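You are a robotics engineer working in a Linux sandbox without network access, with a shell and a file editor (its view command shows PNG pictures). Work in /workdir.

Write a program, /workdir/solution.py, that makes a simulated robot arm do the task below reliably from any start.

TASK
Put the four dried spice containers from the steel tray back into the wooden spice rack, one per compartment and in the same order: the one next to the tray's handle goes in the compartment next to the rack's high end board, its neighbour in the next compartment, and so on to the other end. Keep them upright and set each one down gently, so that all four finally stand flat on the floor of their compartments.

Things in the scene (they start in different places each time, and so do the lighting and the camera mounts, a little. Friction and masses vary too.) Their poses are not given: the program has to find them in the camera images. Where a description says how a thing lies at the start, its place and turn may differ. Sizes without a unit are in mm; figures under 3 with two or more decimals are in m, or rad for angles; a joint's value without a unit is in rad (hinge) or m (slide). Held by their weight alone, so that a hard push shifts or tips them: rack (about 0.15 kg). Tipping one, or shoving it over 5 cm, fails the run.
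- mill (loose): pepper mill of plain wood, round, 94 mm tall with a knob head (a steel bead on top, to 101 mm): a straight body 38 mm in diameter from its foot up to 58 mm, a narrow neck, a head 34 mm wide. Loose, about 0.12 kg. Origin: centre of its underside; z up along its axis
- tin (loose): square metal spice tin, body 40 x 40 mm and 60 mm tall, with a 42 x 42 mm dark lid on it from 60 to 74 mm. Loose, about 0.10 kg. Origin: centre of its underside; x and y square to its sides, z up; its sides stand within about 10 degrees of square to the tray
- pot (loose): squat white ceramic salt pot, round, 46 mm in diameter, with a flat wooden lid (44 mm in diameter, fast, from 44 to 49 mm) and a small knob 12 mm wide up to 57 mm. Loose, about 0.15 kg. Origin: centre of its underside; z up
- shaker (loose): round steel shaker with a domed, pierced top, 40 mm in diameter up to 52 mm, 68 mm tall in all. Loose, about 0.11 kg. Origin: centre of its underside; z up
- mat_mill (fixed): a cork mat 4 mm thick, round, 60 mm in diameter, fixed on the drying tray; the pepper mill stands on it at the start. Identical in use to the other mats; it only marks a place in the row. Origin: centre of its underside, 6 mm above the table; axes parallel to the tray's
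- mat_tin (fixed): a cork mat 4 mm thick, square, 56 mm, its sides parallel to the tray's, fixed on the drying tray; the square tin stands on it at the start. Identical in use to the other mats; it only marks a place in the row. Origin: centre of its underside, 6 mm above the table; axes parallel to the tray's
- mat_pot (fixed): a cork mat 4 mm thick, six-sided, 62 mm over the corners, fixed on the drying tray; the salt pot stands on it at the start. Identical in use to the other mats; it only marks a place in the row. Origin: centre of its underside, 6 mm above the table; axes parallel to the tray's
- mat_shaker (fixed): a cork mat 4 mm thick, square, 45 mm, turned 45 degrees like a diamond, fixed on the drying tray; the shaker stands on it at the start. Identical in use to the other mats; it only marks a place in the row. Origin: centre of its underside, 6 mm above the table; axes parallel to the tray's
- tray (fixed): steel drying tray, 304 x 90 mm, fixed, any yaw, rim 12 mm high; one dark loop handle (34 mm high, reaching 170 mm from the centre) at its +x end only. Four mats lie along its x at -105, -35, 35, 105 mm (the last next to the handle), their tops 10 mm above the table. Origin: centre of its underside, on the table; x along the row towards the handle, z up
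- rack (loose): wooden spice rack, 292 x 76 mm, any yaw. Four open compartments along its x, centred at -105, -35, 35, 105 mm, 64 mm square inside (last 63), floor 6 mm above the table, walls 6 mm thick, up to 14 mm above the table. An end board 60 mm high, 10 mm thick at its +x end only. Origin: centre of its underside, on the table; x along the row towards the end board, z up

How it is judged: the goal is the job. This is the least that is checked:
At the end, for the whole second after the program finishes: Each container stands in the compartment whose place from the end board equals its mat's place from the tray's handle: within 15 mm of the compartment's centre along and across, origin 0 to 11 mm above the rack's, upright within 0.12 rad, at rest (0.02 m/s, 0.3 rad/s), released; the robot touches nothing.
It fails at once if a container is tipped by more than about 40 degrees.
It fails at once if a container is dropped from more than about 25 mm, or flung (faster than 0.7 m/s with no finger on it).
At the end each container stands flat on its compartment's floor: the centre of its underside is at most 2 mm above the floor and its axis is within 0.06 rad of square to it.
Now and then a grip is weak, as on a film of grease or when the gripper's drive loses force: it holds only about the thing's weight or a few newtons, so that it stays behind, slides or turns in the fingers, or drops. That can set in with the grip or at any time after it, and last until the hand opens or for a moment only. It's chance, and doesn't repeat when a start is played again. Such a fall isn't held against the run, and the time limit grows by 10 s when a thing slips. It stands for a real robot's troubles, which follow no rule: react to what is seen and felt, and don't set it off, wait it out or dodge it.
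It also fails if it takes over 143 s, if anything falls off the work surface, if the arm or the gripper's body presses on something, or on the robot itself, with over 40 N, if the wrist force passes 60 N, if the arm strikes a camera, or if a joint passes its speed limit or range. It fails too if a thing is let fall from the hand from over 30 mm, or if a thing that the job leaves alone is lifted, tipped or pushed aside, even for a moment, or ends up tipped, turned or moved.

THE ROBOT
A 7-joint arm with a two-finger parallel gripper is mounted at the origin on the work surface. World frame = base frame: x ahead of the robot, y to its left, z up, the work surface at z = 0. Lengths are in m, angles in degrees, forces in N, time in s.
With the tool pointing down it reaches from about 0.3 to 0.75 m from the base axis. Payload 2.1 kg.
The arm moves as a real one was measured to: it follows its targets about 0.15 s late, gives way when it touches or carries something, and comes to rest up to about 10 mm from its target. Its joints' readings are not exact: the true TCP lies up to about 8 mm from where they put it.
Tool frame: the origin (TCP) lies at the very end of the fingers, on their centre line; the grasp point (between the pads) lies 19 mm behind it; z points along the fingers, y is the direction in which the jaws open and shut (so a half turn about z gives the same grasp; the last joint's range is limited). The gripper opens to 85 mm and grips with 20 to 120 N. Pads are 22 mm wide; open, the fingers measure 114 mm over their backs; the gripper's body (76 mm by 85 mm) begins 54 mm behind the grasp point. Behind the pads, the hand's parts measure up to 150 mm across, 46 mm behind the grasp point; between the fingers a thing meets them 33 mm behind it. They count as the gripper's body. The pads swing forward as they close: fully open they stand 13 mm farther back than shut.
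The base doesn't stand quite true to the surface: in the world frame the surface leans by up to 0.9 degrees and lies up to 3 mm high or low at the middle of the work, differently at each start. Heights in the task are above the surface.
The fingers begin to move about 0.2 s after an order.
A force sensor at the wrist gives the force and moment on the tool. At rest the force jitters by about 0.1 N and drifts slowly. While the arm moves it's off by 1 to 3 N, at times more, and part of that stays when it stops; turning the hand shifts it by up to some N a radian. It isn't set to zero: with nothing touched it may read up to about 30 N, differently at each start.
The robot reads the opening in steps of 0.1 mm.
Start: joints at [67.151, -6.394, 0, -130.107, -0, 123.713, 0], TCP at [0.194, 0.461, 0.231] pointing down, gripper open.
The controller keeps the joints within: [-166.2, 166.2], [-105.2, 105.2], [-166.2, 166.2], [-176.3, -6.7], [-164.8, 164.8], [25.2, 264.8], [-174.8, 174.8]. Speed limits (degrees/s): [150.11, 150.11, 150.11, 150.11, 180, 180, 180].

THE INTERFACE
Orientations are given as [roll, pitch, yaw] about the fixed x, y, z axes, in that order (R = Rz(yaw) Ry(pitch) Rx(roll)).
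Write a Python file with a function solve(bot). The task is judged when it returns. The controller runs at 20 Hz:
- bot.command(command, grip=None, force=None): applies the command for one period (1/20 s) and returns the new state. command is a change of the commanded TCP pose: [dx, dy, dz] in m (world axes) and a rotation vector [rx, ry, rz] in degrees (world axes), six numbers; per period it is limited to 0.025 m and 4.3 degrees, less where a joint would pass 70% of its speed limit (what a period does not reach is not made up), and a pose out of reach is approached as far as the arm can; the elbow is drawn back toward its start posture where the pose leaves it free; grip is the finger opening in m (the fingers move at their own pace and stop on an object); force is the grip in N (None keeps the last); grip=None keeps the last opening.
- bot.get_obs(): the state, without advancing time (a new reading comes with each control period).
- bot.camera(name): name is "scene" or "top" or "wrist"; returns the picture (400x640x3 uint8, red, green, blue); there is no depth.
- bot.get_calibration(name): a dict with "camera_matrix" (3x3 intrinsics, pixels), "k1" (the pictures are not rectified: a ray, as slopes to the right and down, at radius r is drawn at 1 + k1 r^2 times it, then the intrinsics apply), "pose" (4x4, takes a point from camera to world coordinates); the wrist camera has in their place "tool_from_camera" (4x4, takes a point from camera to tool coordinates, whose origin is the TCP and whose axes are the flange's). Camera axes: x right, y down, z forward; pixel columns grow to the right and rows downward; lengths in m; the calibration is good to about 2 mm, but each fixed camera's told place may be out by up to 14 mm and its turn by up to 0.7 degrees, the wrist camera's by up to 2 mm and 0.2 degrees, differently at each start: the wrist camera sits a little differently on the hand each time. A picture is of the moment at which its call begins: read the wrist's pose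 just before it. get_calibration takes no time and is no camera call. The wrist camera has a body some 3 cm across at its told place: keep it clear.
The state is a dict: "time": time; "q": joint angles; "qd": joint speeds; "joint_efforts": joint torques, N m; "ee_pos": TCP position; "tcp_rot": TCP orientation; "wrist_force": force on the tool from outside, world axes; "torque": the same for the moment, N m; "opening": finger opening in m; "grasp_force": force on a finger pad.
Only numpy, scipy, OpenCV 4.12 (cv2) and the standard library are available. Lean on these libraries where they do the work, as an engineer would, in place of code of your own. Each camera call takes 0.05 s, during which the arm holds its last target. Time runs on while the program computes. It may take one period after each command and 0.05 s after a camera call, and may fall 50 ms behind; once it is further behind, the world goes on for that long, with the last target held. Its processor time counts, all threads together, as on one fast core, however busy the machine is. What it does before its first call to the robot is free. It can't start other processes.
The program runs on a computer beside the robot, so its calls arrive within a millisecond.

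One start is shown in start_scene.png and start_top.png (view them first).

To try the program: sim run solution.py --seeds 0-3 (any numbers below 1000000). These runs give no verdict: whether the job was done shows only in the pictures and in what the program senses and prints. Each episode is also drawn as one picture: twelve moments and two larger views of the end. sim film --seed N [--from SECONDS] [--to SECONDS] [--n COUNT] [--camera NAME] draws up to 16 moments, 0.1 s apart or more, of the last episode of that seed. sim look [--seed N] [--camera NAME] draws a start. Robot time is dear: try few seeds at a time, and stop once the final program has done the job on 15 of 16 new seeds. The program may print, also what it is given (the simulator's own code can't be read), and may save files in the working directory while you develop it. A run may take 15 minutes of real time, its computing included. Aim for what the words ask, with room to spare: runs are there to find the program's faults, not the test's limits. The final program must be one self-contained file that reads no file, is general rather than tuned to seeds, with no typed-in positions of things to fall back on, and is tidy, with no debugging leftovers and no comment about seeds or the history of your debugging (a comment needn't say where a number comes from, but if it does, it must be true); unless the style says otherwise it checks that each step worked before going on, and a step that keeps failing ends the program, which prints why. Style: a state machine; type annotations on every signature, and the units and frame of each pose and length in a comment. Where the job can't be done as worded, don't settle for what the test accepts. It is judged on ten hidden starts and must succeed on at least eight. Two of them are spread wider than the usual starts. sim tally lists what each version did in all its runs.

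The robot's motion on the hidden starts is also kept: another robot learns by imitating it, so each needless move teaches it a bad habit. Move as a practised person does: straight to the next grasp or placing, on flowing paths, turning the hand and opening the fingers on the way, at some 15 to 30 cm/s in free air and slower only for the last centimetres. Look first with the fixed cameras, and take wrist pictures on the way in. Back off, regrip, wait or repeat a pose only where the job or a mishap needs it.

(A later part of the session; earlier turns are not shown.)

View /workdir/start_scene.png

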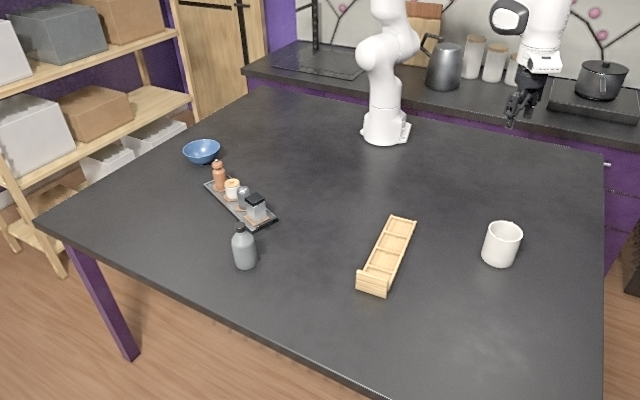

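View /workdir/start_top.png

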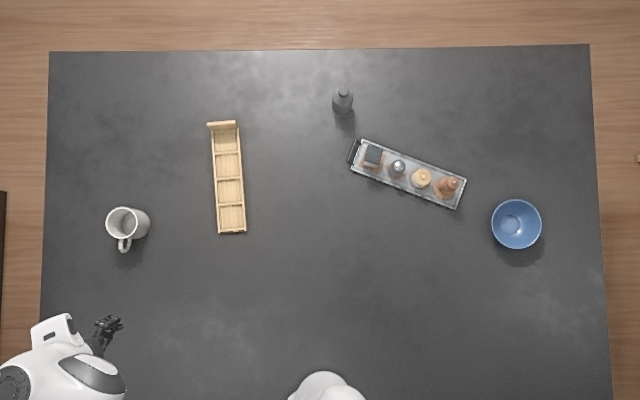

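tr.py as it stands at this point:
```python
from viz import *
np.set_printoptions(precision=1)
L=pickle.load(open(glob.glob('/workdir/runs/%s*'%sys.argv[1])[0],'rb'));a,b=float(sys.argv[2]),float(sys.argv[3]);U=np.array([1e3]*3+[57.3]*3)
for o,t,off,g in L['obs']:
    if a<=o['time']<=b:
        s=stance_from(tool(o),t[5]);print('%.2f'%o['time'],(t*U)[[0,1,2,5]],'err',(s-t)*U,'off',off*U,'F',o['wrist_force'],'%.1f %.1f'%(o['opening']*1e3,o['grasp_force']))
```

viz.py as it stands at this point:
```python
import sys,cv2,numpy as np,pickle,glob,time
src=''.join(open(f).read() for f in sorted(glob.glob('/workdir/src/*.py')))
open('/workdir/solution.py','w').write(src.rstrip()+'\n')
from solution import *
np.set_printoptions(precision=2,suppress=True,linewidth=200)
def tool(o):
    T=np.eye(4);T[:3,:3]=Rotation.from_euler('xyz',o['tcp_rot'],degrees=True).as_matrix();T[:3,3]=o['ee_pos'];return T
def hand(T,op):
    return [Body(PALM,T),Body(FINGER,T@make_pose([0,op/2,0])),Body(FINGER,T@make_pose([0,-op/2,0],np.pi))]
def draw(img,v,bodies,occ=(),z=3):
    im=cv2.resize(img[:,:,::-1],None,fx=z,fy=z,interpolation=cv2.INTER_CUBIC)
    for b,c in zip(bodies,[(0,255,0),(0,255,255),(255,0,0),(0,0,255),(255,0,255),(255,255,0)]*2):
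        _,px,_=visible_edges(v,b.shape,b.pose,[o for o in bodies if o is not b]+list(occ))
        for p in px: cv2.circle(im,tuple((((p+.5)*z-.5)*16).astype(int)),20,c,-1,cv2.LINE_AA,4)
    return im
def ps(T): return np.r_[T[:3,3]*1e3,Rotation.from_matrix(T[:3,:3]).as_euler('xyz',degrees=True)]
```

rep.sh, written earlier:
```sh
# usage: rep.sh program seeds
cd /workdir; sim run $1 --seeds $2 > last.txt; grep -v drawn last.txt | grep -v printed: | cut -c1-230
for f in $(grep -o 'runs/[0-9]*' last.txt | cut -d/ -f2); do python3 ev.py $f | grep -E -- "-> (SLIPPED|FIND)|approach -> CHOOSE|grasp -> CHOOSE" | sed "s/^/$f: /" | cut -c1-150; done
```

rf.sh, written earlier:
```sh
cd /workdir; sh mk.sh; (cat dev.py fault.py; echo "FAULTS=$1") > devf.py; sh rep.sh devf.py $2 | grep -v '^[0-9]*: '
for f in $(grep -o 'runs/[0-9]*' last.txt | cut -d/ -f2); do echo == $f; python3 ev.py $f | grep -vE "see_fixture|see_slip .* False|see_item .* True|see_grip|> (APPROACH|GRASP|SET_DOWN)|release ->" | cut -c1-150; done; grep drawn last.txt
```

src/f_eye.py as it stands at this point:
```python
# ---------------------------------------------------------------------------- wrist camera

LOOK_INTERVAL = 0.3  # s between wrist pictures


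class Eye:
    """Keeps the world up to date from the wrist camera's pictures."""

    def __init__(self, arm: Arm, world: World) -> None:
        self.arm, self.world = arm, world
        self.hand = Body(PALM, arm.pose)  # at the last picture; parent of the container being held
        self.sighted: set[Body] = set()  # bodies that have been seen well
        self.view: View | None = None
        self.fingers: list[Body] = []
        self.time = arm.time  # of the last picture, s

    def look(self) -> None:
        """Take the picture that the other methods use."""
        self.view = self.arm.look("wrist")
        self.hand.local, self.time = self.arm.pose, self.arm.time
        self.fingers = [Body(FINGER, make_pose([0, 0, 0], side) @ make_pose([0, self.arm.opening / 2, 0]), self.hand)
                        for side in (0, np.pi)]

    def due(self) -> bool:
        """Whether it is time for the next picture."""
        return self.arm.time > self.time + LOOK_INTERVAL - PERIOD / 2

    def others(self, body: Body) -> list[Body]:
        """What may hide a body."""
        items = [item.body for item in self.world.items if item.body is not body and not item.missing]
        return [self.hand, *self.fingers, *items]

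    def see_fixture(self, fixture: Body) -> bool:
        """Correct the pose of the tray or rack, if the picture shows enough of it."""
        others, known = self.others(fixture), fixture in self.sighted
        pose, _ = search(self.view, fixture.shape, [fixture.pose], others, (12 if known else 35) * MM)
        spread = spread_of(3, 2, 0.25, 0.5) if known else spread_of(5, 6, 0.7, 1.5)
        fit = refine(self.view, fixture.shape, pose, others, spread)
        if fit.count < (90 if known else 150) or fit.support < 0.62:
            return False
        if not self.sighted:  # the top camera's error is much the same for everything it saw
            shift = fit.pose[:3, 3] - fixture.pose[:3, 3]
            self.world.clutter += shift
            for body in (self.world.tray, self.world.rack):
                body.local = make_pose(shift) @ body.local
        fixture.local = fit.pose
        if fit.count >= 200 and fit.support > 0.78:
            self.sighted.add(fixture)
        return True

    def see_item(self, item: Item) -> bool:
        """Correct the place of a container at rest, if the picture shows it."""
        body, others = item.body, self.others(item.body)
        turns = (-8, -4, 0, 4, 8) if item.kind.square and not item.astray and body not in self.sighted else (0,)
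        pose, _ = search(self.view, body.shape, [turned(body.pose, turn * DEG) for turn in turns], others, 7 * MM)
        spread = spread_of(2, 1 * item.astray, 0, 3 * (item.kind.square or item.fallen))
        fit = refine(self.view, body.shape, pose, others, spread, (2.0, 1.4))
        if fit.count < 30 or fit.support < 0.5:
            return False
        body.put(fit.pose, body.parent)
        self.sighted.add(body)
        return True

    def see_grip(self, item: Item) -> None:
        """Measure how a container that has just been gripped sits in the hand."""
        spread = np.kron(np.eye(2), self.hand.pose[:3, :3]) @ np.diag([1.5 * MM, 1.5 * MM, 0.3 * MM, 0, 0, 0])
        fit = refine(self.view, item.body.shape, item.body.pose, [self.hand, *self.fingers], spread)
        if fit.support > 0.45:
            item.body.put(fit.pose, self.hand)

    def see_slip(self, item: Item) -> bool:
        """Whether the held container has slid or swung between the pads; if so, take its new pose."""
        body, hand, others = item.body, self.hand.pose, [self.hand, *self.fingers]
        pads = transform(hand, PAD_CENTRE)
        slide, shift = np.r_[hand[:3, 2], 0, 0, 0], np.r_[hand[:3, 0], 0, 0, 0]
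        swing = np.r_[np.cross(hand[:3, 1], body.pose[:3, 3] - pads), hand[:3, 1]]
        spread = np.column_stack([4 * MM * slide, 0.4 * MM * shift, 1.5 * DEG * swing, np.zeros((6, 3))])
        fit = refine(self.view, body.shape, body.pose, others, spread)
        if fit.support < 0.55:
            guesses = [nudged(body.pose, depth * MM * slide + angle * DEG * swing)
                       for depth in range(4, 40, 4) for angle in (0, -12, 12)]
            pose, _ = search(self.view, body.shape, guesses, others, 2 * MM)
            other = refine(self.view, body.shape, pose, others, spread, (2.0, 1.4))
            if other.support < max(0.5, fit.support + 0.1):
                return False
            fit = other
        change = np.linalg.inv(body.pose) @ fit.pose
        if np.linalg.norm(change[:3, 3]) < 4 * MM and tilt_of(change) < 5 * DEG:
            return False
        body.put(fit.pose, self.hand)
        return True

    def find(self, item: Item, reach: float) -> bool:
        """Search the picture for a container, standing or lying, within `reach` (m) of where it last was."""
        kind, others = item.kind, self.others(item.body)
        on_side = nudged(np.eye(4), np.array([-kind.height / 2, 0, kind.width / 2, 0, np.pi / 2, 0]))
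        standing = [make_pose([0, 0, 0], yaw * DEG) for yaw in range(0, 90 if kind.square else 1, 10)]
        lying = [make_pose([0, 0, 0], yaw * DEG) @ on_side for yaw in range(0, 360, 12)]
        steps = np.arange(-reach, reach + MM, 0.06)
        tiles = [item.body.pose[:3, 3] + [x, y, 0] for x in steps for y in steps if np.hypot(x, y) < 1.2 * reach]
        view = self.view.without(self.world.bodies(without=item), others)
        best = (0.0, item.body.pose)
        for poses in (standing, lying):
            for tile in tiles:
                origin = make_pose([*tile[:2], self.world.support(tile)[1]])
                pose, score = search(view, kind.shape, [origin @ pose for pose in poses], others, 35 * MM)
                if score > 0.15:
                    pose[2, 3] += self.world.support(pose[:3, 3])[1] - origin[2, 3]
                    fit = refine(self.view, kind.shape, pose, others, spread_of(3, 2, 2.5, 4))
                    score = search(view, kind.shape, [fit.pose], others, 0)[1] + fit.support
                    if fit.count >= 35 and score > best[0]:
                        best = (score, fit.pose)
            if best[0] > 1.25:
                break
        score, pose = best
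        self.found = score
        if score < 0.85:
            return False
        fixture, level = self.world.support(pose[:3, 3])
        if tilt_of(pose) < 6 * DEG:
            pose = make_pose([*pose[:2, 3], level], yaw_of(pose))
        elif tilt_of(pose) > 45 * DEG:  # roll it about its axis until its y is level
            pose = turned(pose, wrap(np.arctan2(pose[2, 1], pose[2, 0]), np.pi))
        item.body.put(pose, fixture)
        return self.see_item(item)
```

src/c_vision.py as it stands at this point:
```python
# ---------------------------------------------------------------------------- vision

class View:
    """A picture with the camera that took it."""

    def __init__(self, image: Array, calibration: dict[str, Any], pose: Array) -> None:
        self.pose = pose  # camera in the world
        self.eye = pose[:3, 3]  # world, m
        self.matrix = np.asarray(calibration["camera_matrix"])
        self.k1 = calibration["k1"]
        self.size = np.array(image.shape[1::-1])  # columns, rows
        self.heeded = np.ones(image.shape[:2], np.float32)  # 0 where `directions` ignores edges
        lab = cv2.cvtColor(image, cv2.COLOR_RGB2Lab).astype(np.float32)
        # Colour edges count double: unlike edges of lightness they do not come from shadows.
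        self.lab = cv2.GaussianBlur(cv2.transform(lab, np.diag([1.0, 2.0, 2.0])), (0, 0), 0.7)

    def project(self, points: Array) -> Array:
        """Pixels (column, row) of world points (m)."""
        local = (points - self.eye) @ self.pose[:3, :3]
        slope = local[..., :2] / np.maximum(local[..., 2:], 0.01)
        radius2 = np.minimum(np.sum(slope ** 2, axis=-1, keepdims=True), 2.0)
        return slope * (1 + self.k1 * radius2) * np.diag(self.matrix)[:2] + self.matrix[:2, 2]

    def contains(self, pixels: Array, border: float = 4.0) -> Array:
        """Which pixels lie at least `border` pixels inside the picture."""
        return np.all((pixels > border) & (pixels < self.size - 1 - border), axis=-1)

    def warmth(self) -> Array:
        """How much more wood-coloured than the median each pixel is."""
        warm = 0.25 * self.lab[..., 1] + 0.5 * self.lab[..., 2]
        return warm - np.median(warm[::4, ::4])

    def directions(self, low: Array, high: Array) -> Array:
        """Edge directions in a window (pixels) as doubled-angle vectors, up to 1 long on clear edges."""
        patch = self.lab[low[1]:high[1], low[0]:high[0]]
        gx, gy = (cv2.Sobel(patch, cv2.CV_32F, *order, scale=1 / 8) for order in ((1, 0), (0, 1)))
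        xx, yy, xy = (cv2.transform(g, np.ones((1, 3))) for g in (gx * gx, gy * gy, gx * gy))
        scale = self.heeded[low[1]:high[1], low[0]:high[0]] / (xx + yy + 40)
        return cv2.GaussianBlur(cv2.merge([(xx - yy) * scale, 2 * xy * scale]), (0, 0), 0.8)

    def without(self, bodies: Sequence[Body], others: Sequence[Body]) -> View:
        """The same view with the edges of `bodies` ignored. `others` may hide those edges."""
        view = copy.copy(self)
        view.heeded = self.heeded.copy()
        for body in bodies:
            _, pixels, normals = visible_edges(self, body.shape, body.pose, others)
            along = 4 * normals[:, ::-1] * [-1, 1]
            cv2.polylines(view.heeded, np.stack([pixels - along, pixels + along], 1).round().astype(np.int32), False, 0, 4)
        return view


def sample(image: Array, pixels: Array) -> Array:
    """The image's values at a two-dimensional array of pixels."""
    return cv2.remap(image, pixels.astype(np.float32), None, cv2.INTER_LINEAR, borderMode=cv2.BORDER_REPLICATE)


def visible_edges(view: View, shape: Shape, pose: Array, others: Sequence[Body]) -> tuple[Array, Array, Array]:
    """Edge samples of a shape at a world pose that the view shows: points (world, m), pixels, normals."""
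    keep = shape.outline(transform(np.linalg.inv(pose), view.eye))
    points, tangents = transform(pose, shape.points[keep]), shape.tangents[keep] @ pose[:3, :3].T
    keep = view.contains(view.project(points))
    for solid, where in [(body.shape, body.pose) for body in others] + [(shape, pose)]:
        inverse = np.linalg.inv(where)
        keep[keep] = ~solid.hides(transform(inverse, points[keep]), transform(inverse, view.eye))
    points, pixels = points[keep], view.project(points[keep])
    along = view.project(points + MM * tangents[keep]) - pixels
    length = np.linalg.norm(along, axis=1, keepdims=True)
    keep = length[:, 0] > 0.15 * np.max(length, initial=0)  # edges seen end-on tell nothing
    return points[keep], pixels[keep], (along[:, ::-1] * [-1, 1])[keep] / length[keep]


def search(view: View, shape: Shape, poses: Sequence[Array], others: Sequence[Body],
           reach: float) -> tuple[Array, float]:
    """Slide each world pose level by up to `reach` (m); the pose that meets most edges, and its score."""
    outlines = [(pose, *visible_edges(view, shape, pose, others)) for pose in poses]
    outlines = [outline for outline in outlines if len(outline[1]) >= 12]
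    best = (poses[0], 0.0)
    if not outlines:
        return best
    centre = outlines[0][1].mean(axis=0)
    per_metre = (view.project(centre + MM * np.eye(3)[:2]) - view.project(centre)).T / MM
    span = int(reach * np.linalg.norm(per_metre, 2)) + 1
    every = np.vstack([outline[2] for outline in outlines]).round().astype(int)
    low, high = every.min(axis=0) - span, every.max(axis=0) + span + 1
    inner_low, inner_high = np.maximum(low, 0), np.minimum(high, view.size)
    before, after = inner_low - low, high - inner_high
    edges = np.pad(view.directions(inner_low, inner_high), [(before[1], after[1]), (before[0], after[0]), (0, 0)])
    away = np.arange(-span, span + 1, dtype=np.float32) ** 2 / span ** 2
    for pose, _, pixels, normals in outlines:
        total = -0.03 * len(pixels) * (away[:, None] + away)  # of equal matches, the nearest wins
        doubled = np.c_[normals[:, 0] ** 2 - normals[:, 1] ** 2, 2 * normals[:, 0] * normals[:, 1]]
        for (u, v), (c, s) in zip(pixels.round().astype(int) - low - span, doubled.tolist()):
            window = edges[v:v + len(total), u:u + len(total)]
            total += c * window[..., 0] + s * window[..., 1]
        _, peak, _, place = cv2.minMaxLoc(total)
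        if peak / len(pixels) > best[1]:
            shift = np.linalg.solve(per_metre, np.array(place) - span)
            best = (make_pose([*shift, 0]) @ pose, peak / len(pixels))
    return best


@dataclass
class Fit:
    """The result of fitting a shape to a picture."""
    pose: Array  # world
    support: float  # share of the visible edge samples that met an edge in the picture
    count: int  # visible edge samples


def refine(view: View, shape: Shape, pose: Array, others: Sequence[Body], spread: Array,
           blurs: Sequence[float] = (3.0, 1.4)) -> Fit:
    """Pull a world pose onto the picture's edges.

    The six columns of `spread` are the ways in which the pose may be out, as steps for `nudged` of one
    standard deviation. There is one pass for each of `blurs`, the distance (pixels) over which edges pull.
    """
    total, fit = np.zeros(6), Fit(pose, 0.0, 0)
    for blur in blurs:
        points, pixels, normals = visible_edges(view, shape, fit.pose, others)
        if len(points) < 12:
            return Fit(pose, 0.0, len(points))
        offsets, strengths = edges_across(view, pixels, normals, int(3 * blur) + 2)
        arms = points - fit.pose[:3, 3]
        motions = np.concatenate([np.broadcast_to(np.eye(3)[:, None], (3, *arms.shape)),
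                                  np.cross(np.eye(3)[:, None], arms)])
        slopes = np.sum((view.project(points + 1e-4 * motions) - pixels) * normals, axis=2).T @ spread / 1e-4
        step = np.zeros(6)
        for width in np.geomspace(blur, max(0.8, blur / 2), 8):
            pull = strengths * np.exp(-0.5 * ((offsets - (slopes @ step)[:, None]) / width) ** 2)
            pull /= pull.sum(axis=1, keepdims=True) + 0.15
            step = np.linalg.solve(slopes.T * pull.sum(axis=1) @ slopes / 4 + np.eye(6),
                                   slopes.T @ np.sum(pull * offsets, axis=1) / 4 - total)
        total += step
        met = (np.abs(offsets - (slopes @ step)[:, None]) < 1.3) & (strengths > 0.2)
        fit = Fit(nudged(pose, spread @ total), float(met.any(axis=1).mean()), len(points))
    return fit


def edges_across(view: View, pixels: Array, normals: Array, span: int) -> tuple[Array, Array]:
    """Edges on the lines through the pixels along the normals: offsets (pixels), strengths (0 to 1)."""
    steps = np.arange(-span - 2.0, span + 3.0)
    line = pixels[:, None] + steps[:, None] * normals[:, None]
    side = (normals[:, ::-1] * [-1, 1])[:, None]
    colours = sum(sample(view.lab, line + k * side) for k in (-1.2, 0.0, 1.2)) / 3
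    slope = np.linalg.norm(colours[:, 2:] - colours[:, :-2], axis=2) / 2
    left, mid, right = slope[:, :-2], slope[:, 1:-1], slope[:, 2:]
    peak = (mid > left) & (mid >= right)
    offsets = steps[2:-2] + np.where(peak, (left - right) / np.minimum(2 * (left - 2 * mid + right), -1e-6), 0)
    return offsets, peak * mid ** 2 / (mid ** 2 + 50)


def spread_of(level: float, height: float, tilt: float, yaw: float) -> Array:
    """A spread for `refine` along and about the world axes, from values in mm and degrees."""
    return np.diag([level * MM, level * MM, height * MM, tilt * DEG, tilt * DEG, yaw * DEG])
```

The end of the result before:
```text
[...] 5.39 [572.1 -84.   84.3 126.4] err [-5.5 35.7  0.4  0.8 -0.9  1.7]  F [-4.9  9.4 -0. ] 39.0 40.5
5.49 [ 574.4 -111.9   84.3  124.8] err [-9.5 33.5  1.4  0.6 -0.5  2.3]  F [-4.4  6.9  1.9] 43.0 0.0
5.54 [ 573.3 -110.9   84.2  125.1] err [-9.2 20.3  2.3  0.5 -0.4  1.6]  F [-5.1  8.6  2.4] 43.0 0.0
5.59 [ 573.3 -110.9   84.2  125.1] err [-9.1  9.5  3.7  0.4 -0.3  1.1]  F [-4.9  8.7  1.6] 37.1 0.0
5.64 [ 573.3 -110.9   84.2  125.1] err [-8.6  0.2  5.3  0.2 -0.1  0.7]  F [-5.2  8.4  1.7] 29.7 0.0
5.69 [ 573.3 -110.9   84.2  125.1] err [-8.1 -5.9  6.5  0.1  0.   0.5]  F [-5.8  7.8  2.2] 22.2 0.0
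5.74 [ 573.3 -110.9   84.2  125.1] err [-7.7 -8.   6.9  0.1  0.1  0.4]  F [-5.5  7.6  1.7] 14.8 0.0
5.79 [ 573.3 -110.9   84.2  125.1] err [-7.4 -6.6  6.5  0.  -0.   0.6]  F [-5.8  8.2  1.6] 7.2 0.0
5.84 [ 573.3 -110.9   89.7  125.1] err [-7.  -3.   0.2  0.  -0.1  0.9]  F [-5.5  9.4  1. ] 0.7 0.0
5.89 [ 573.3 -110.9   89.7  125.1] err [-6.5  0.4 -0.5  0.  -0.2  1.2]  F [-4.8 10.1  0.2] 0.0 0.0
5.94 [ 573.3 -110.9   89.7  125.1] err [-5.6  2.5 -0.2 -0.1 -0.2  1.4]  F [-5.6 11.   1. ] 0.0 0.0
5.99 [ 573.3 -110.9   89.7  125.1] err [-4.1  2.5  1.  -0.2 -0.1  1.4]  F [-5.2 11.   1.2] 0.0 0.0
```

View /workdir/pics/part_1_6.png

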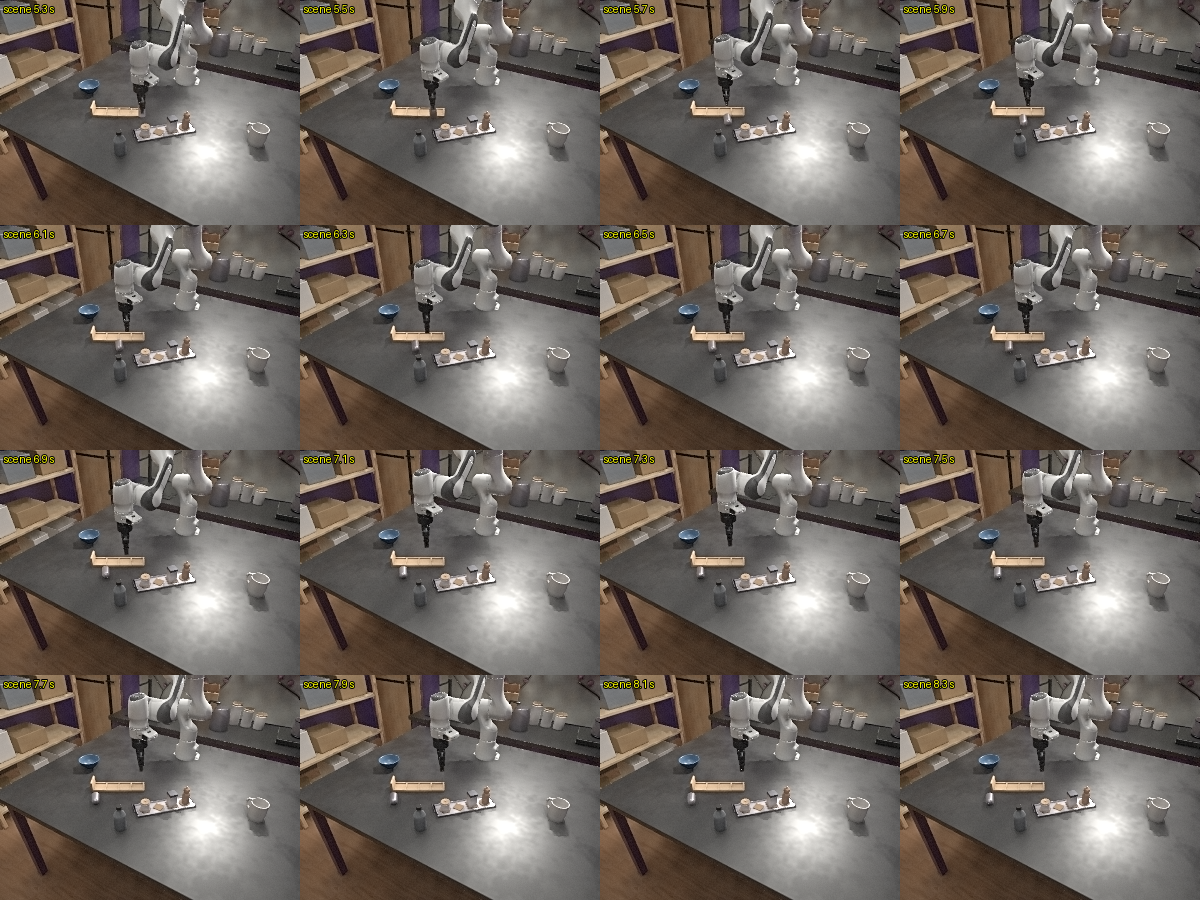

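```bash
cd /workdir; sim film --seed 6 --from 8 --to 30 --n 8 --camera top
```

View /workdir/pics/part_2_6.png

```text
picture: /workdir/pics/part_2_6.png
```

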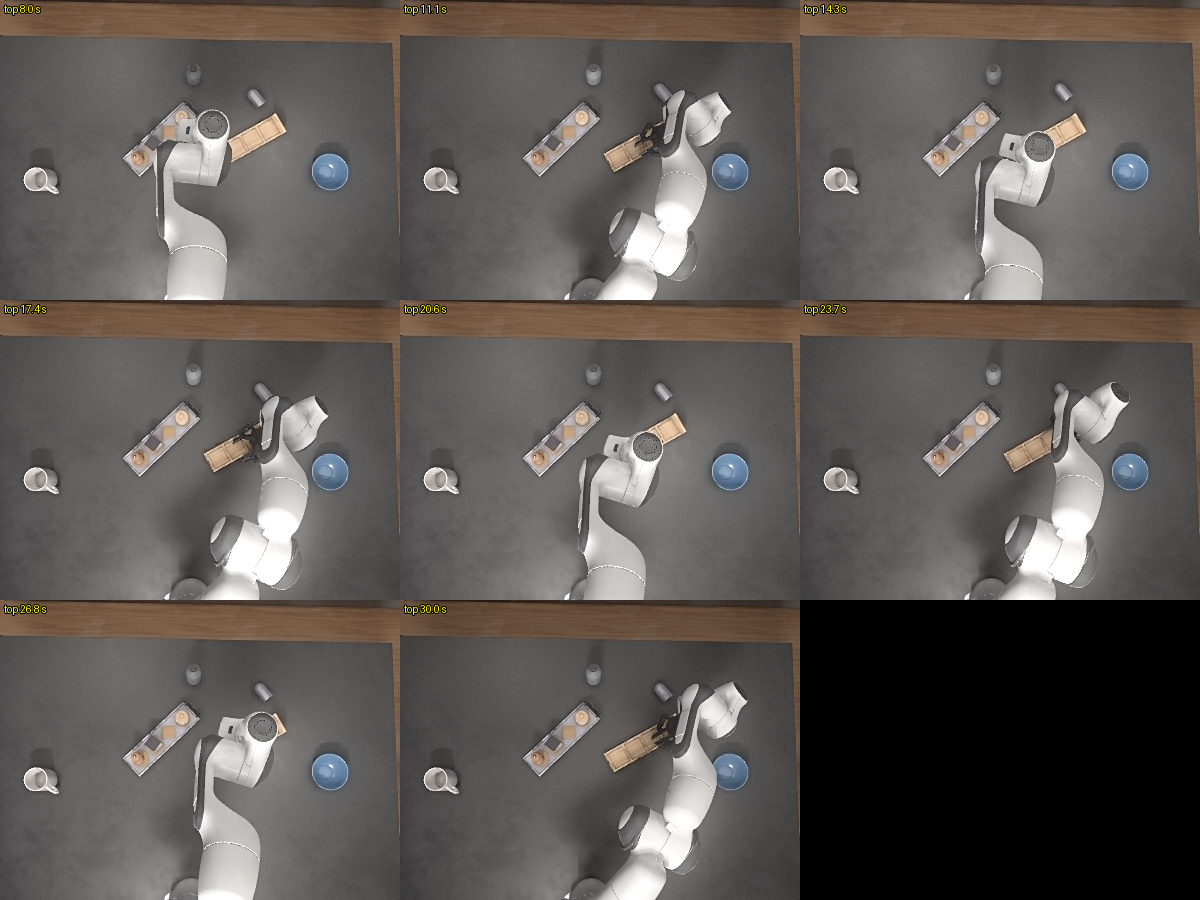

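```bash
cd /workdir; python3 tr.py 21766486 31.9 33 | sed 's/off \[[^]]*\]//' | tail -8; python3 - <<'E'
s=open('/workdir/src/f_eye.py').read()
a=s.index("    def find(")
s=s[:a]+'''    def find(self, item: Item, reach: float) -> bool:
        """Search the picture for a container, standing or lying, within `reach` (m) of where it last was."""
        kind, world, others = item.kind, self.world, self.others(item.body)
        on_side = nudged(np.eye(4), np.array([-kind.height / 2, 0, kind.width / 2, 0, np.pi / 2, 0]))
        standing = [make_pose([0, 0, 0], yaw * DEG) for yaw in range(0, 90 if kind.square else 1, 10)]
        lying = [make_pose([0, 0, 0], yaw * DEG) @ on_side for yaw in range(0, 360, 12)]
        view = self.view.without(world.bodies(without=item), others)
        busy = cv2.blur((np.linalg.norm(view.directions(np.zeros(2, int), view.size), axis=2) > 0.4) * 1.0, (91, 91))
        steps = np.arange(-reach, reach + MM, 0.06)
        tiles = item.body.pose[:3, 3] * [1, 1, 0] + [(x, y, 0.02) for x in steps for y in steps]
        tiles = tiles[ndimage.map_coordinates(busy, view.project(tiles).T[::-1], order=0) > 0.01]
        best = (0.0, item.body.pose)
        for poses in (standing, lying):
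            for tile in tiles:
                origin = make_pose([*tile[:2], world.support(tile)[1]])
                pose, score = search(view, kind.shape, [origin @ pose for pose in poses], others, 35 * MM)
                if score > 0.12:
                    pose[2, 3] += world.support(pose[:3, 3])[1] - origin[2, 3]
                    fit = refine(self.view, kind.shape, pose, others, spread_of(3, 2, 2.5, 4))
                    score = fit.support * standout(view, kind.shape, fit.pose, others) * min(1.0, fit.count / 45)
                    best = max(best, (score, fit.pose), key=lambda match: match[0])
            if best[0] > 0.45:
                break
        score, pose = best
        self.found = score
        if score < 0.25:
            return False
        fixture, level = world.support(pose[:3, 3])
        if tilt_of(pose) < 6 * DEG:
            pose = make_pose([*pose[:2, 3], level], yaw_of(pose))
        elif tilt_of(pose) > 45 * DEG:  # roll it about its axis until its y is level
            pose = turned(pose, wrap(np.arctan2(pose[2, 1], pose[2, 0]), np.pi))
        item.body.put(pose, fixture)
        return True


'''
open('/workdir/src/f_eye.py','w').write(s)
s=open('/workdir/src/c_vision.py').read()
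s=s.replace("def spread_of(",'''def standout(view: View, shape: Shape, pose: Array, others: Sequence[Body]) -> float:
    """How clearly (0 to 1) the outline of a shape at a world pose parts two colours, which grain does not."""
    _, pixels, normals = visible_edges(view, shape, pose, others)
    if len(pixels) < 12:
        return 0.0
    hull = cv2.convexHull(view.project(transform(pose, np.vstack(shape.solids))).astype(np.float32))
    outer = np.array([cv2.pointPolygonTest(hull, pixel, True) < 2.5 for pixel in pixels.tolist()])
    sides = sample(view.lab, pixels[:, None] + np.array([-4, -2, 2, 4])[:, None] * normals[:, None])
    step = np.linalg.norm(sides[:, :2].mean(axis=1) - sides[:, 2:].mean(axis=1), axis=1)
    clear = step ** 2 / (step ** 2 + 400) * (0.3 + 0.7 * sample(view.heeded, pixels[None])[0])
    return float(clear[outer].sum() / max(outer.sum(), 25))


def spread_of(''')
open('/workdir/src/c_vision.py','w').write(s)
E
cat > tf.py <<'E'
from viz import *
KK={k.name:k for k in (MILL,TIN,POT,SHAKER)}
def setup(L,p):
    n,o,img,P=p;w=World.__new__(World);w.tray=Body(TRAYS[tuple(L['order'])],P[0]);w.rack=Body(RACK,P[1]);w.clutter=np.zeros((0,3))
    w.items=[Item(KK[k],i,Body(KK[k].shape,P[2+i].copy())) for i,k in enumerate(L['order'])]
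    class A:
        pose=tool(o);time=0;opening=o['opening']
        def look(s,c):return View(img,L['cal']['wrist'],s.pose@L['cal']['wrist']['tool_from_camera'])
    e=Eye(A(),w);e.look();e.sighted={w.tray,w.rack};return w,e
if __name__=='__main__':
  pos={k:[] for k in KK};neg={k:[] for k in KK}
  for r in ['21554876','21592667','21569483','21577647','21766486']:
    L=pickle.load(open(f'runs/{r}.pkl','rb'))
    c=[p for p in L['pics'] if p[0]=='wrist' and p[1]['ee_pos'][2]>.115 and p[1]['opening']>.058]
    for p in c[::max(1,len(c)//5)]:
      for i in range(4):
        w,e=setup(L,p);it=w.items[i];T=it.body.pose.copy()
        if r=='21766486' and i!=2:continue
        n=len(visible_edges(e.view,it.kind.shape,T,e.others(it.body))[0])*(r!='21766486' or p[1]['time']<5)
        if 0<n<45:continue
        it.missing=True;it.body.local=make_pose(T[:3,3]+[.02,-.025,0]) if n else make_pose(tool(p[1])[:3,3])
        t0=time.time();ok=e.find(it,.12 if not n else .06);d=np.linalg.norm((it.body.pose-T)[:3,3])*1e3
        (pos if n else neg)[it.kind.name].append((round(e.found,2),round(d)) if n else round(e.found,2))
  for k in KK:print(k,'pos',sorted(pos[k]),'\n   neg',sorted(neg[k]))
E
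time OMP_NUM_THREADS=1 python3 tf.py
```

```text
32.51 [ 533.2 -174.6  165.   119.5] err [ 89.6 -34.7 119.4  -8.7  -0.6   0.4]  F [-4.2  8.9  7. ] 64.0 0.0
32.56 [ 531.9 -172.4  164.9  119.5] err [ 87.  -30.1 117.6  -8.6  -0.    0.1]  F [-3.7  9.3  6.8] 64.0 0.0
32.61 [ 530.9 -170.6  164.9  119.5] err [ 79.4 -23.3 107.3  -7.9   0.   -0.2]  F [-3.2 10.1  7.8] 64.0 0.0
32.66 [ 530.1 -169.2  164.8  119.5] err [ 64.2 -13.7  87.7  -6.3  -0.9  -0.4]  F [-0.1 10.7  6.7] 64.0 0.0
32.71 [ 529.5 -168.2  164.8  119.5] err [40.2 -1.  59.3 -3.7 -2.7 -0.5]  F [-2.5  9.2  3.1] 64.0 0.0
32.76 [ 529.1 -167.5  164.8  119.5] err [ 7.4 13.7 24.4 -0.2 -5.3 -0.7]  F [-2.4  9.6  3.2] 64.0 0.0
32.81 [ 528.9 -167.1  164.7  119.5] err [-28.1  27.5 -10.2   3.1  -7.6  -1. ]  F [-7.3 14.4 -8.6] 64.0 0.0
32.86 [ 528.8 -166.9  164.7  119.5] err [-50.7  34.8 -33.8   4.9  -8.2  -1.1]  F [-10.8  15.2  -9.2] 64.0 0.0
mill pos [(0.15, 32), (0.26, 23), (0.35, 6), (0.36, 2), (0.38, 3), (0.4, 9), (0.4, 25), (0.41, 1), (0.42, 1), (0.44, 18), (0.48, 1), (0.49, 2), (0.49, 8), (0.52, 2), (0.53, 1), (0.6, 1)] 
   neg [0.0, 0.06, 0.09, 0.2, 0.23, 0.24, 0.24, 0.25, 0.3]
tin pos [(0.24, 32), (0.27, 3), (0.29, 104), (0.3, 2), (0.31, 73), (0.42, 4), (0.42, 6), (0.43, 21), (0.44, 3), (0.45, 2), (0.46, 3), (0.49, 2), (0.5, 5), (0.5, 10), (0.52, 2), (0.54, 2), (0.56, 2), (0.69, 1)] 
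   neg [0.22, 0.22, 0.31, 0.34, 0.35, 0.42, 0.46]
pot pos [(0.19, 32), (0.51, 3), (0.51, 7), (0.52, 2), (0.52, 3), (0.53, 2), (0.57, 4), (0.59, 2), (0.61, 2), (0.63, 2), (0.64, 2), (0.64, 37), (0.65, 2), (0.73, 2)] 
   neg [0.14, 0.17, 0.24, 0.25, 0.26, 0.28, 0.31, 0.37, 0.53]
shaker pos [(0.27, 63), (0.33, 47), (0.38, 44), (0.39, 14), (0.42, 2), (0.42, 9), (0.45, 4), (0.49, 2), (0.61, 3)] 
   neg [0.13, 0.27, 0.28, 0.3, 0.32, 0.33, 0.35, 0.35, 0.37, 0.4, 0.44, 0.44, 0.45]

real	1m27.170s
user	1m26.778s
sys	0m0.679s
```

```bash
cd /workdir && wc -l src/*.py && cat src/a_head.py src/b_models.py src/c_vision.py
```

```bash
cd /workdir && cat src/d_survey.py src/e_motion.py
```

```bash
cd /workdir && cat src/f_eye.py; cat devtail.py fault.py rep.sh rf.sh tf.py
```

```bash
cd /workdir && cat src/g_job.py
```

```text
   82 src/a_head.py
  111 src/b_models.py
  169 src/c_vision.py
  196 src/d_survey.py
  265 src/e_motion.py
  128 src/f_eye.py
  406 src/g_job.py
 1357 total
"""Move four spice containers from the drying tray into the rack, keeping their order.

The fixed cameras give the layout. On every approach, edge models of the tray, the rack and the
containers are fitted to wrist pictures, which removes the errors of the cameras and of the arm's
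readings. A state machine picks, carries, sets down and checks each container.

Units: metres, radians, seconds and newtons, unless a comment says otherwise.
Frames: "world" is the robot's base frame as the joint readings give it; "tool" has its origin at
the TCP, z along the fingers and y along the jaws; each thing's own frame is that of the task.
A pose is a 4x4 matrix that takes points from the thing's frame to the frame named.
"""
from __future__ import annotations

import collections
import copy
import dataclasses
import functools
import itertools
from dataclasses import dataclass
from enum import Enum, auto
from typing import Any, Callable, Iterator, Sequence

import cv2
import numpy as np
from scipy import ndimage
from scipy.spatial import ConvexHull
from scipy.spatial.transform import Rotation

Array = np.ndarray
MM = 0.001  # m
DEG = np.pi / 180  # rad

ROW = np.array([-105, -35, 35, 105]) * MM  # x of the mats (tray frame) and compartments (rack frame)
MAT_TOP = 10 * MM  # z, tray frame
RACK_FLOOR = 6 * MM  # z, rack frame


class Failure(Exception):
    """A step cannot be done; the message says why."""


def make_pose(position: Sequence[float], yaw: float = 0.0) -> Array:
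    """Upright pose from a position (m) and a turn about z (rad), both in the parent frame."""
    pose = np.eye(4)
    pose[:2, :2] = [[np.cos(yaw), -np.sin(yaw)], [np.sin(yaw), np.cos(yaw)]]
    pose[:3, 3] = position
    return pose


def turned(pose: Array, yaw: float) -> Array:
    """The pose turned about its own z axis (rad)."""
    return pose @ make_pose([0, 0, 0], yaw)


def nudged(pose: Array, step: Array) -> Array:
    """The pose shifted by step[:3] (m) and turned about its origin by step[3:] (rad), parent axes."""
    out = pose.copy()
    out[:3, :3] = Rotation.from_rotvec(step[3:]).as_matrix() @ pose[:3, :3]
    out[:3, 3] += step[:3]
    return out


def transform(pose: Array, points: Array) -> Array:
    """Points (m) taken from the pose's own frame to its parent frame."""
    return points @ pose[:3, :3].T + pose[:3, 3]


def yaw_of(pose: Array) -> float:
    """Heading of the pose's x axis (rad, parent frame)."""
    return float(np.arctan2(pose[1, 0], pose[0, 0]))


def tilt_of(pose: Array) -> float:
    """Angle between the pose's z axis and its parent's (rad)."""
    return float(np.arccos(np.clip(pose[2, 2], -1, 1)))


def wrap(angle: float, period: float = 2 * np.pi) -> float:
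    """The equivalent angle nearest to zero (rad)."""
    return (angle + period / 2) % period - period / 2


# ---------------------------------------------------------------------------- models

def box(x: Sequence[float], y: Sequence[float], z: Sequence[float]) -> Array:
    """Corners (m) of a box given by its ranges in mm."""
    return np.array(list(itertools.product(x, y, z))) * MM


def lathe(profile: Sequence[tuple[float, float]], sides: int = 24) -> Array:
    """Corners (m) of a convex solid about z, given by rings (radius, height) in mm."""
    turn = np.arange(sides) * 2 * np.pi / sides
    return np.array([(r * np.cos(a), r * np.sin(a), z) for r, z in profile for a in turn]) * MM


class Shape:
    """A union of convex solids with points sampled along its edges; all in its own frame, m."""

    def __init__(self, solids: Sequence[Array], spacing: float) -> None:
        self.solids = list(solids)
        faces, samples = [], []
        for corners in solids:
            hull = ConvexHull(corners)
            faces.append(np.unique(hull.equations.round(6), axis=0))
            for i, j in zip(*np.nonzero(hull.neighbors > np.arange(len(hull.neighbors))[:, None])):
                normals = hull.equations[[i, hull.neighbors[i, j]], :3]
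                if normals[0] @ normals[1] < 0.9999:
                    a, b = corners[np.delete(hull.simplices[i], j)]
                    length = np.linalg.norm(b - a)
                    count = max(1, round(length / spacing))
                    samples += [(a + (b - a) * (k + 0.5) / count, (b - a) / length, *normals)
                                for k in range(count)]
        table = np.array(samples)
        self.points, self.tangents, self.normals = table[:, 0], table[:, 1], table[:, 2:]
        self.sharp = np.sum(table[:, 2] * table[:, 3], axis=1) < np.cos(32 * DEG)
        self.faces = np.vstack(faces).astype(np.float32)
        self.first_face = np.cumsum([0] + [len(f) for f in faces[:-1]])

    def outline(self, eye: Array) -> Array:
        """Which samples lie on a silhouette or on a sharp edge that faces the eye."""
        front = np.einsum("nki,ni->nk", self.normals, eye - self.points) > 0
        return (front[:, 0] != front[:, 1]) | (front[:, 0] & self.sharp)

    def hides(self, points: Array, eye: Array) -> Array:
        """Which points have a solid between them and the eye."""
        start = self.faces[:, :3] @ points.T.astype(np.float32) + self.faces[:, 3:] + 0.3 * MM
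        end = self.faces[:, :3] @ eye.astype(np.float32)[:, None] + self.faces[:, 3:] + 0.3 * MM
        crossing = start / (start - end + 1e-12)
        enter = np.maximum.reduceat(np.where(start > end, crossing, 0), self.first_face)
        leave = np.minimum.reduceat(np.where(start > end, 1, crossing), self.first_face)
        return np.any(np.maximum(enter, 0) < np.minimum(leave, 1), axis=0)


@dataclass(frozen=True)
class Kind:
    """One of the four containers."""
    name: str
    shape: Shape
    mat: Array  # corners of its mat about the mat's place on the tray, m
    width: float  # between the pads, m
    height: float  # m
    grip_height: float  # of the TCP above its underside when held, m
    square: bool = False


MILL = Kind("mill", Shape([lathe([(19, 0), (19, 58), (11, 68)]), lathe([(11, 70), (17, 75.5), (15, 87.3), (4, 94)]),
                           lathe([(4.8, 94), (4.8, 97), (3.5, 99.5), (1.3, 101)], 12)], 4 * MM),
            lathe([(30, 6), (30, 10)]), 38 * MM, 101 * MM, 46 * MM)
TIN = Kind("tin", Shape([box((-20, 20), (-20, 20), (0, 60)), box((-21, 21), (-21, 21), (60, 74))], 3 * MM),
           box((-28, 28), (-28, 28), (6, 10)), 42 * MM, 74 * MM, 30 * MM, square=True)
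POT = Kind("pot", Shape([lathe([(23, 0), (23, 44)]), lathe([(22, 44), (22, 49)]),
                         lathe([(6, 49), (6, 57)], 12)], 4 * MM),
           lathe([(31, 6), (31, 10)], 6), 46 * MM, 57 * MM, 17 * MM)
SHAKER = Kind("shaker", Shape([lathe([(20, 0), (20, 52), (18, 59), (13, 64), (6, 67.5)])], 4 * MM),
              lathe([(31.8, 6), (31.8, 10)], 4), 40 * MM, 68 * MM, 21 * MM)

END_BOARD = Shape([box((136, 146), (-38, 38), (0, 60))], 3 * MM)
RACK_OUTLINE = Shape([box((-144, 144), (-38, 38), (13, 14))], 6 * MM)
RACK = Shape([box((-143, 136), (-32, 32), (0, 6)), *END_BOARD.solids]
             + [box((-146, 136), y, (0, 14)) for y in ((-38, -32), (32, 38))]
             + [box((x - 3, x + 3), (-32, 32), (6, 14)) for x in (-140, -70, 0, 70)], 6 * MM)
TRAY_OUTLINE = Shape([box((-152, 152), (-45, 45), (11, 12))], 6 * MM)
TRAY_SOLIDS = ([box((-148, 148), (-41, 41), (0, 6)), box((164, 170), (-34, 34), (28, 34))]
               + [box((-152, 152), y, (0, 12)) for y in ((-45, -41), (41, 45))]
               + [box(x, (-41, 41), (0, 12)) for x in ((-152, -148), (148, 152))])
# The tray with its mats, for every order of the containers.
TRAYS = {tuple(kind.name for kind in kinds):
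         Shape(TRAY_SOLIDS + [kind.mat + [x, 0, 0] for kind, x in zip(kinds, ROW)], 6 * MM)
         for kinds in itertools.permutations((MILL, TIN, POT, SHAKER))}

# The left finger and its links in the tool frame, with y counted from the pad's face.
FINGER = Shape([box((-13, 13), (-1, 60), (-40, 1)), box((-22, 22), (-3, 70), (-90, -30))], 1.0)
PALM = Shape([box((-31, 31), (-45, 45), (-110, -92))], 1.0)


@dataclass(eq=False)
class Body:
    """A shape and where it is believed to be. It moves with its parent, if it has one."""
    shape: Shape
    local: Array  # pose in the parent's frame, or in the world
    parent: Body | None = None

    @property
    def pose(self) -> Array:
        """Pose in the world."""
        return self.local if self.parent is None else self.parent.pose @ self.local

    def put(self, pose: Array, parent: Body | None) -> None:
        """Take a pose given in the world, and move with `parent` from now on."""
        self.parent = parent
        self.local = pose if parent is None else np.linalg.inv(parent.pose) @ pose


# ---------------------------------------------------------------------------- vision

class View:
    """A picture with the camera that took it."""

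    def __init__(self, image: Array, calibration: dict[str, Any], pose: Array) -> None:
        self.pose = pose  # camera in the world
        self.eye = pose[:3, 3]  # world, m
        self.matrix = np.asarray(calibration["camera_matrix"])
        self.k1 = calibration["k1"]
        self.size = np.array(image.shape[1::-1])  # columns, rows
        self.heeded = np.ones(image.shape[:2], np.float32)  # 0 where `directions` ignores edges
        lab = cv2.cvtColor(image, cv2.COLOR_RGB2Lab).astype(np.float32)
        # Colour edges count double: unlike edges of lightness they do not come from shadows.
        self.lab = cv2.GaussianBlur(cv2.transform(lab, np.diag([1.0, 2.0, 2.0])), (0, 0), 0.7)

    def project(self, points: Array) -> Array:
        """Pixels (column, row) of world points (m)."""
        local = (points - self.eye) @ self.pose[:3, :3]
        slope = local[..., :2] / np.maximum(local[..., 2:], 0.01)
        radius2 = np.minimum(np.sum(slope ** 2, axis=-1, keepdims=True), 2.0)
        return slope * (1 + self.k1 * radius2) * np.diag(self.matrix)[:2] + self.matrix[:2, 2]

    def contains(self, pixels: Array, border: float = 4.0) -> Array:
        """Which pixels lie at least `border` pixels inside the picture."""
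        return np.all((pixels > border) & (pixels < self.size - 1 - border), axis=-1)

    def warmth(self) -> Array:
        """How much more wood-coloured than the median each pixel is."""
        warm = 0.25 * self.lab[..., 1] + 0.5 * self.lab[..., 2]
        return warm - np.median(warm[::4, ::4])

    def directions(self, low: Array, high: Array) -> Array:
        """Edge directions in a window (pixels) as doubled-angle vectors, up to 1 long on clear edges."""
        patch = self.lab[low[1]:high[1], low[0]:high[0]]
        gx, gy = (cv2.Sobel(patch, cv2.CV_32F, *order, scale=1 / 8) for order in ((1, 0), (0, 1)))
        xx, yy, xy = (cv2.transform(g, np.ones((1, 3))) for g in (gx * gx, gy * gy, gx * gy))
        scale = self.heeded[low[1]:high[1], low[0]:high[0]] / (xx + yy + 40)
        return cv2.GaussianBlur(cv2.merge([(xx - yy) * scale, 2 * xy * scale]), (0, 0), 0.8)

    def without(self, bodies: Sequence[Body], others: Sequence[Body]) -> View:
        """The same view with the edges of `bodies` ignored. `others` may hide those edges."""
        view = copy.copy(self)
        view.heeded = self.heeded.copy()
        for body in bodies:
            _, pixels, normals = visible_edges(self, body.shape, body.pose, others)
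            along = 4 * normals[:, ::-1] * [-1, 1]
            cv2.polylines(view.heeded, np.stack([pixels - along, pixels + along], 1).round().astype(np.int32), False, 0, 4)
        return view


def sample(image: Array, pixels: Array) -> Array:
    """The image's values at a two-dimensional array of pixels."""
    return cv2.remap(image, pixels.astype(np.float32), None, cv2.INTER_LINEAR, borderMode=cv2.BORDER_REPLICATE)


def visible_edges(view: View, shape: Shape, pose: Array, others: Sequence[Body]) -> tuple[Array, Array, Array]:
    """Edge samples of a shape at a world pose that the view shows: points (world, m), pixels, normals."""
    keep = shape.outline(transform(np.linalg.inv(pose), view.eye))
    points, tangents = transform(pose, shape.points[keep]), shape.tangents[keep] @ pose[:3, :3].T
    keep = view.contains(view.project(points))
    for solid, where in [(body.shape, body.pose) for body in others] + [(shape, pose)]:
        inverse = np.linalg.inv(where)
        keep[keep] = ~solid.hides(transform(inverse, points[keep]), transform(inverse, view.eye))
    points, pixels = points[keep], view.project(points[keep])
    along = view.project(points + MM * tangents[keep]) - pixels
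    length = np.linalg.norm(along, axis=1, keepdims=True)
    keep = length[:, 0] > 0.15 * np.max(length, initial=0)  # edges seen end-on tell nothing
    return points[keep], pixels[keep], (along[:, ::-1] * [-1, 1])[keep] / length[keep]


def search(view: View, shape: Shape, poses: Sequence[Array], others: Sequence[Body],
           reach: float) -> tuple[Array, float]:
    """Slide each world pose level by up to `reach` (m); the pose that meets most edges, and its score."""
    outlines = [(pose, *visible_edges(view, shape, pose, others)) for pose in poses]
    outlines = [outline for outline in outlines if len(outline[1]) >= 12]
    best = (poses[0], 0.0)
    if not outlines:
        return best
    centre = outlines[0][1].mean(axis=0)
    per_metre = (view.project(centre + MM * np.eye(3)[:2]) - view.project(centre)).T / MM
    span = int(reach * np.linalg.norm(per_metre, 2)) + 1
    every = np.vstack([outline[2] for outline in outlines]).round().astype(int)
    low, high = every.min(axis=0) - span, every.max(axis=0) + span + 1
    inner_low, inner_high = np.maximum(low, 0), np.minimum(high, view.size)
    before, after = inner_low - low, high - inner_high
    edges = np.pad(view.directions(inner_low, inner_high), [(before[1], after[1]), (before[0], after[0]), (0, 0)])
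    away = np.arange(-span, span + 1, dtype=np.float32) ** 2 / span ** 2
    for pose, _, pixels, normals in outlines:
        total = -0.03 * len(pixels) * (away[:, None] + away)  # of equal matches, the nearest wins
        doubled = np.c_[normals[:, 0] ** 2 - normals[:, 1] ** 2, 2 * normals[:, 0] * normals[:, 1]]
        for (u, v), (c, s) in zip(pixels.round().astype(int) - low - span, doubled.tolist()):
            window = edges[v:v + len(total), u:u + len(total)]
            total += c * window[..., 0] + s * window[..., 1]
        _, peak, _, place = cv2.minMaxLoc(total)
        if peak / len(pixels) > best[1]:
            shift = np.linalg.solve(per_metre, np.array(place) - span)
            best = (make_pose([*shift, 0]) @ pose, peak / len(pixels))
    return best


@dataclass
class Fit:
    """The result of fitting a shape to a picture."""
    pose: Array  # world
    support: float  # share of the visible edge samples that met an edge in the picture
    count: int  # visible edge samples


def refine(view: View, shape: Shape, pose: Array, others: Sequence[Body], spread: Array,
           blurs: Sequence[float] = (3.0, 1.4)) -> Fit:
    """Pull a world pose onto the picture's edges.

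    The six columns of `spread` are the ways in which the pose may be out, as steps for `nudged` of one
    standard deviation. There is one pass for each of `blurs`, the distance (pixels) over which edges pull.
    """
    total, fit = np.zeros(6), Fit(pose, 0.0, 0)
    for blur in blurs:
        points, pixels, normals = visible_edges(view, shape, fit.pose, others)
        if len(points) < 12:
            return Fit(pose, 0.0, len(points))
        offsets, strengths = edges_across(view, pixels, normals, int(3 * blur) + 2)
        arms = points - fit.pose[:3, 3]
        motions = np.concatenate([np.broadcast_to(np.eye(3)[:, None], (3, *arms.shape)),
                                  np.cross(np.eye(3)[:, None], arms)])
        slopes = np.sum((view.project(points + 1e-4 * motions) - pixels) * normals, axis=2).T @ spread / 1e-4
        step = np.zeros(6)
        for width in np.geomspace(blur, max(0.8, blur / 2), 8):
            pull = strengths * np.exp(-0.5 * ((offsets - (slopes @ step)[:, None]) / width) ** 2)
            pull /= pull.sum(axis=1, keepdims=True) + 0.15
            step = np.linalg.solve(slopes.T * pull.sum(axis=1) @ slopes / 4 + np.eye(6),
                                   slopes.T @ np.sum(pull * offsets, axis=1) / 4 - total)
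        total += step
        met = (np.abs(offsets - (slopes @ step)[:, None]) < 1.3) & (strengths > 0.2)
        fit = Fit(nudged(pose, spread @ total), float(met.any(axis=1).mean()), len(points))
    return fit


def edges_across(view: View, pixels: Array, normals: Array, span: int) -> tuple[Array, Array]:
    """Edges on the lines through the pixels along the normals: offsets (pixels), strengths (0 to 1)."""
    steps = np.arange(-span - 2.0, span + 3.0)
    line = pixels[:, None] + steps[:, None] * normals[:, None]
    side = (normals[:, ::-1] * [-1, 1])[:, None]
    colours = sum(sample(view.lab, line + k * side) for k in (-1.2, 0.0, 1.2)) / 3
    slope = np.linalg.norm(colours[:, 2:] - colours[:, :-2], axis=2) / 2
    left, mid, right = slope[:, :-2], slope[:, 1:-1], slope[:, 2:]
    peak = (mid > left) & (mid >= right)
    offsets = steps[2:-2] + np.where(peak, (left - right) / np.minimum(2 * (left - 2 * mid + right), -1e-6), 0)
    return offsets, peak * mid ** 2 / (mid ** 2 + 50)


def standout(view: View, shape: Shape, pose: Array, others: Sequence[Body]) -> float:
    """How clearly (0 to 1) the outline of a shape at a world pose parts two colours, which grain does not."""
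    _, pixels, normals = visible_edges(view, shape, pose, others)
    if len(pixels) < 12:
        return 0.0
    hull = cv2.convexHull(view.project(transform(pose, np.vstack(shape.solids))).astype(np.float32))
    outer = np.array([cv2.pointPolygonTest(hull, pixel, True) < 2.5 for pixel in pixels.tolist()])
    sides = sample(view.lab, pixels[:, None] + np.array([-4, -2, 2, 4])[:, None] * normals[:, None])
    step = np.linalg.norm(sides[:, :2].mean(axis=1) - sides[:, 2:].mean(axis=1), axis=1)
    clear = step ** 2 / (step ** 2 + 400) * (0.3 + 0.7 * sample(view.heeded, pixels[None])[0])
    return float(clear[outer].sum() / max(outer.sum(), 25))


def spread_of(level: float, height: float, tilt: float, yaw: float) -> Array:
    """A spread for `refine` along and about the world axes, from values in mm and degrees."""
    return np.diag([level * MM, level * MM, height * MM, tilt * DEG, tilt * DEG, yaw * DEG])
```

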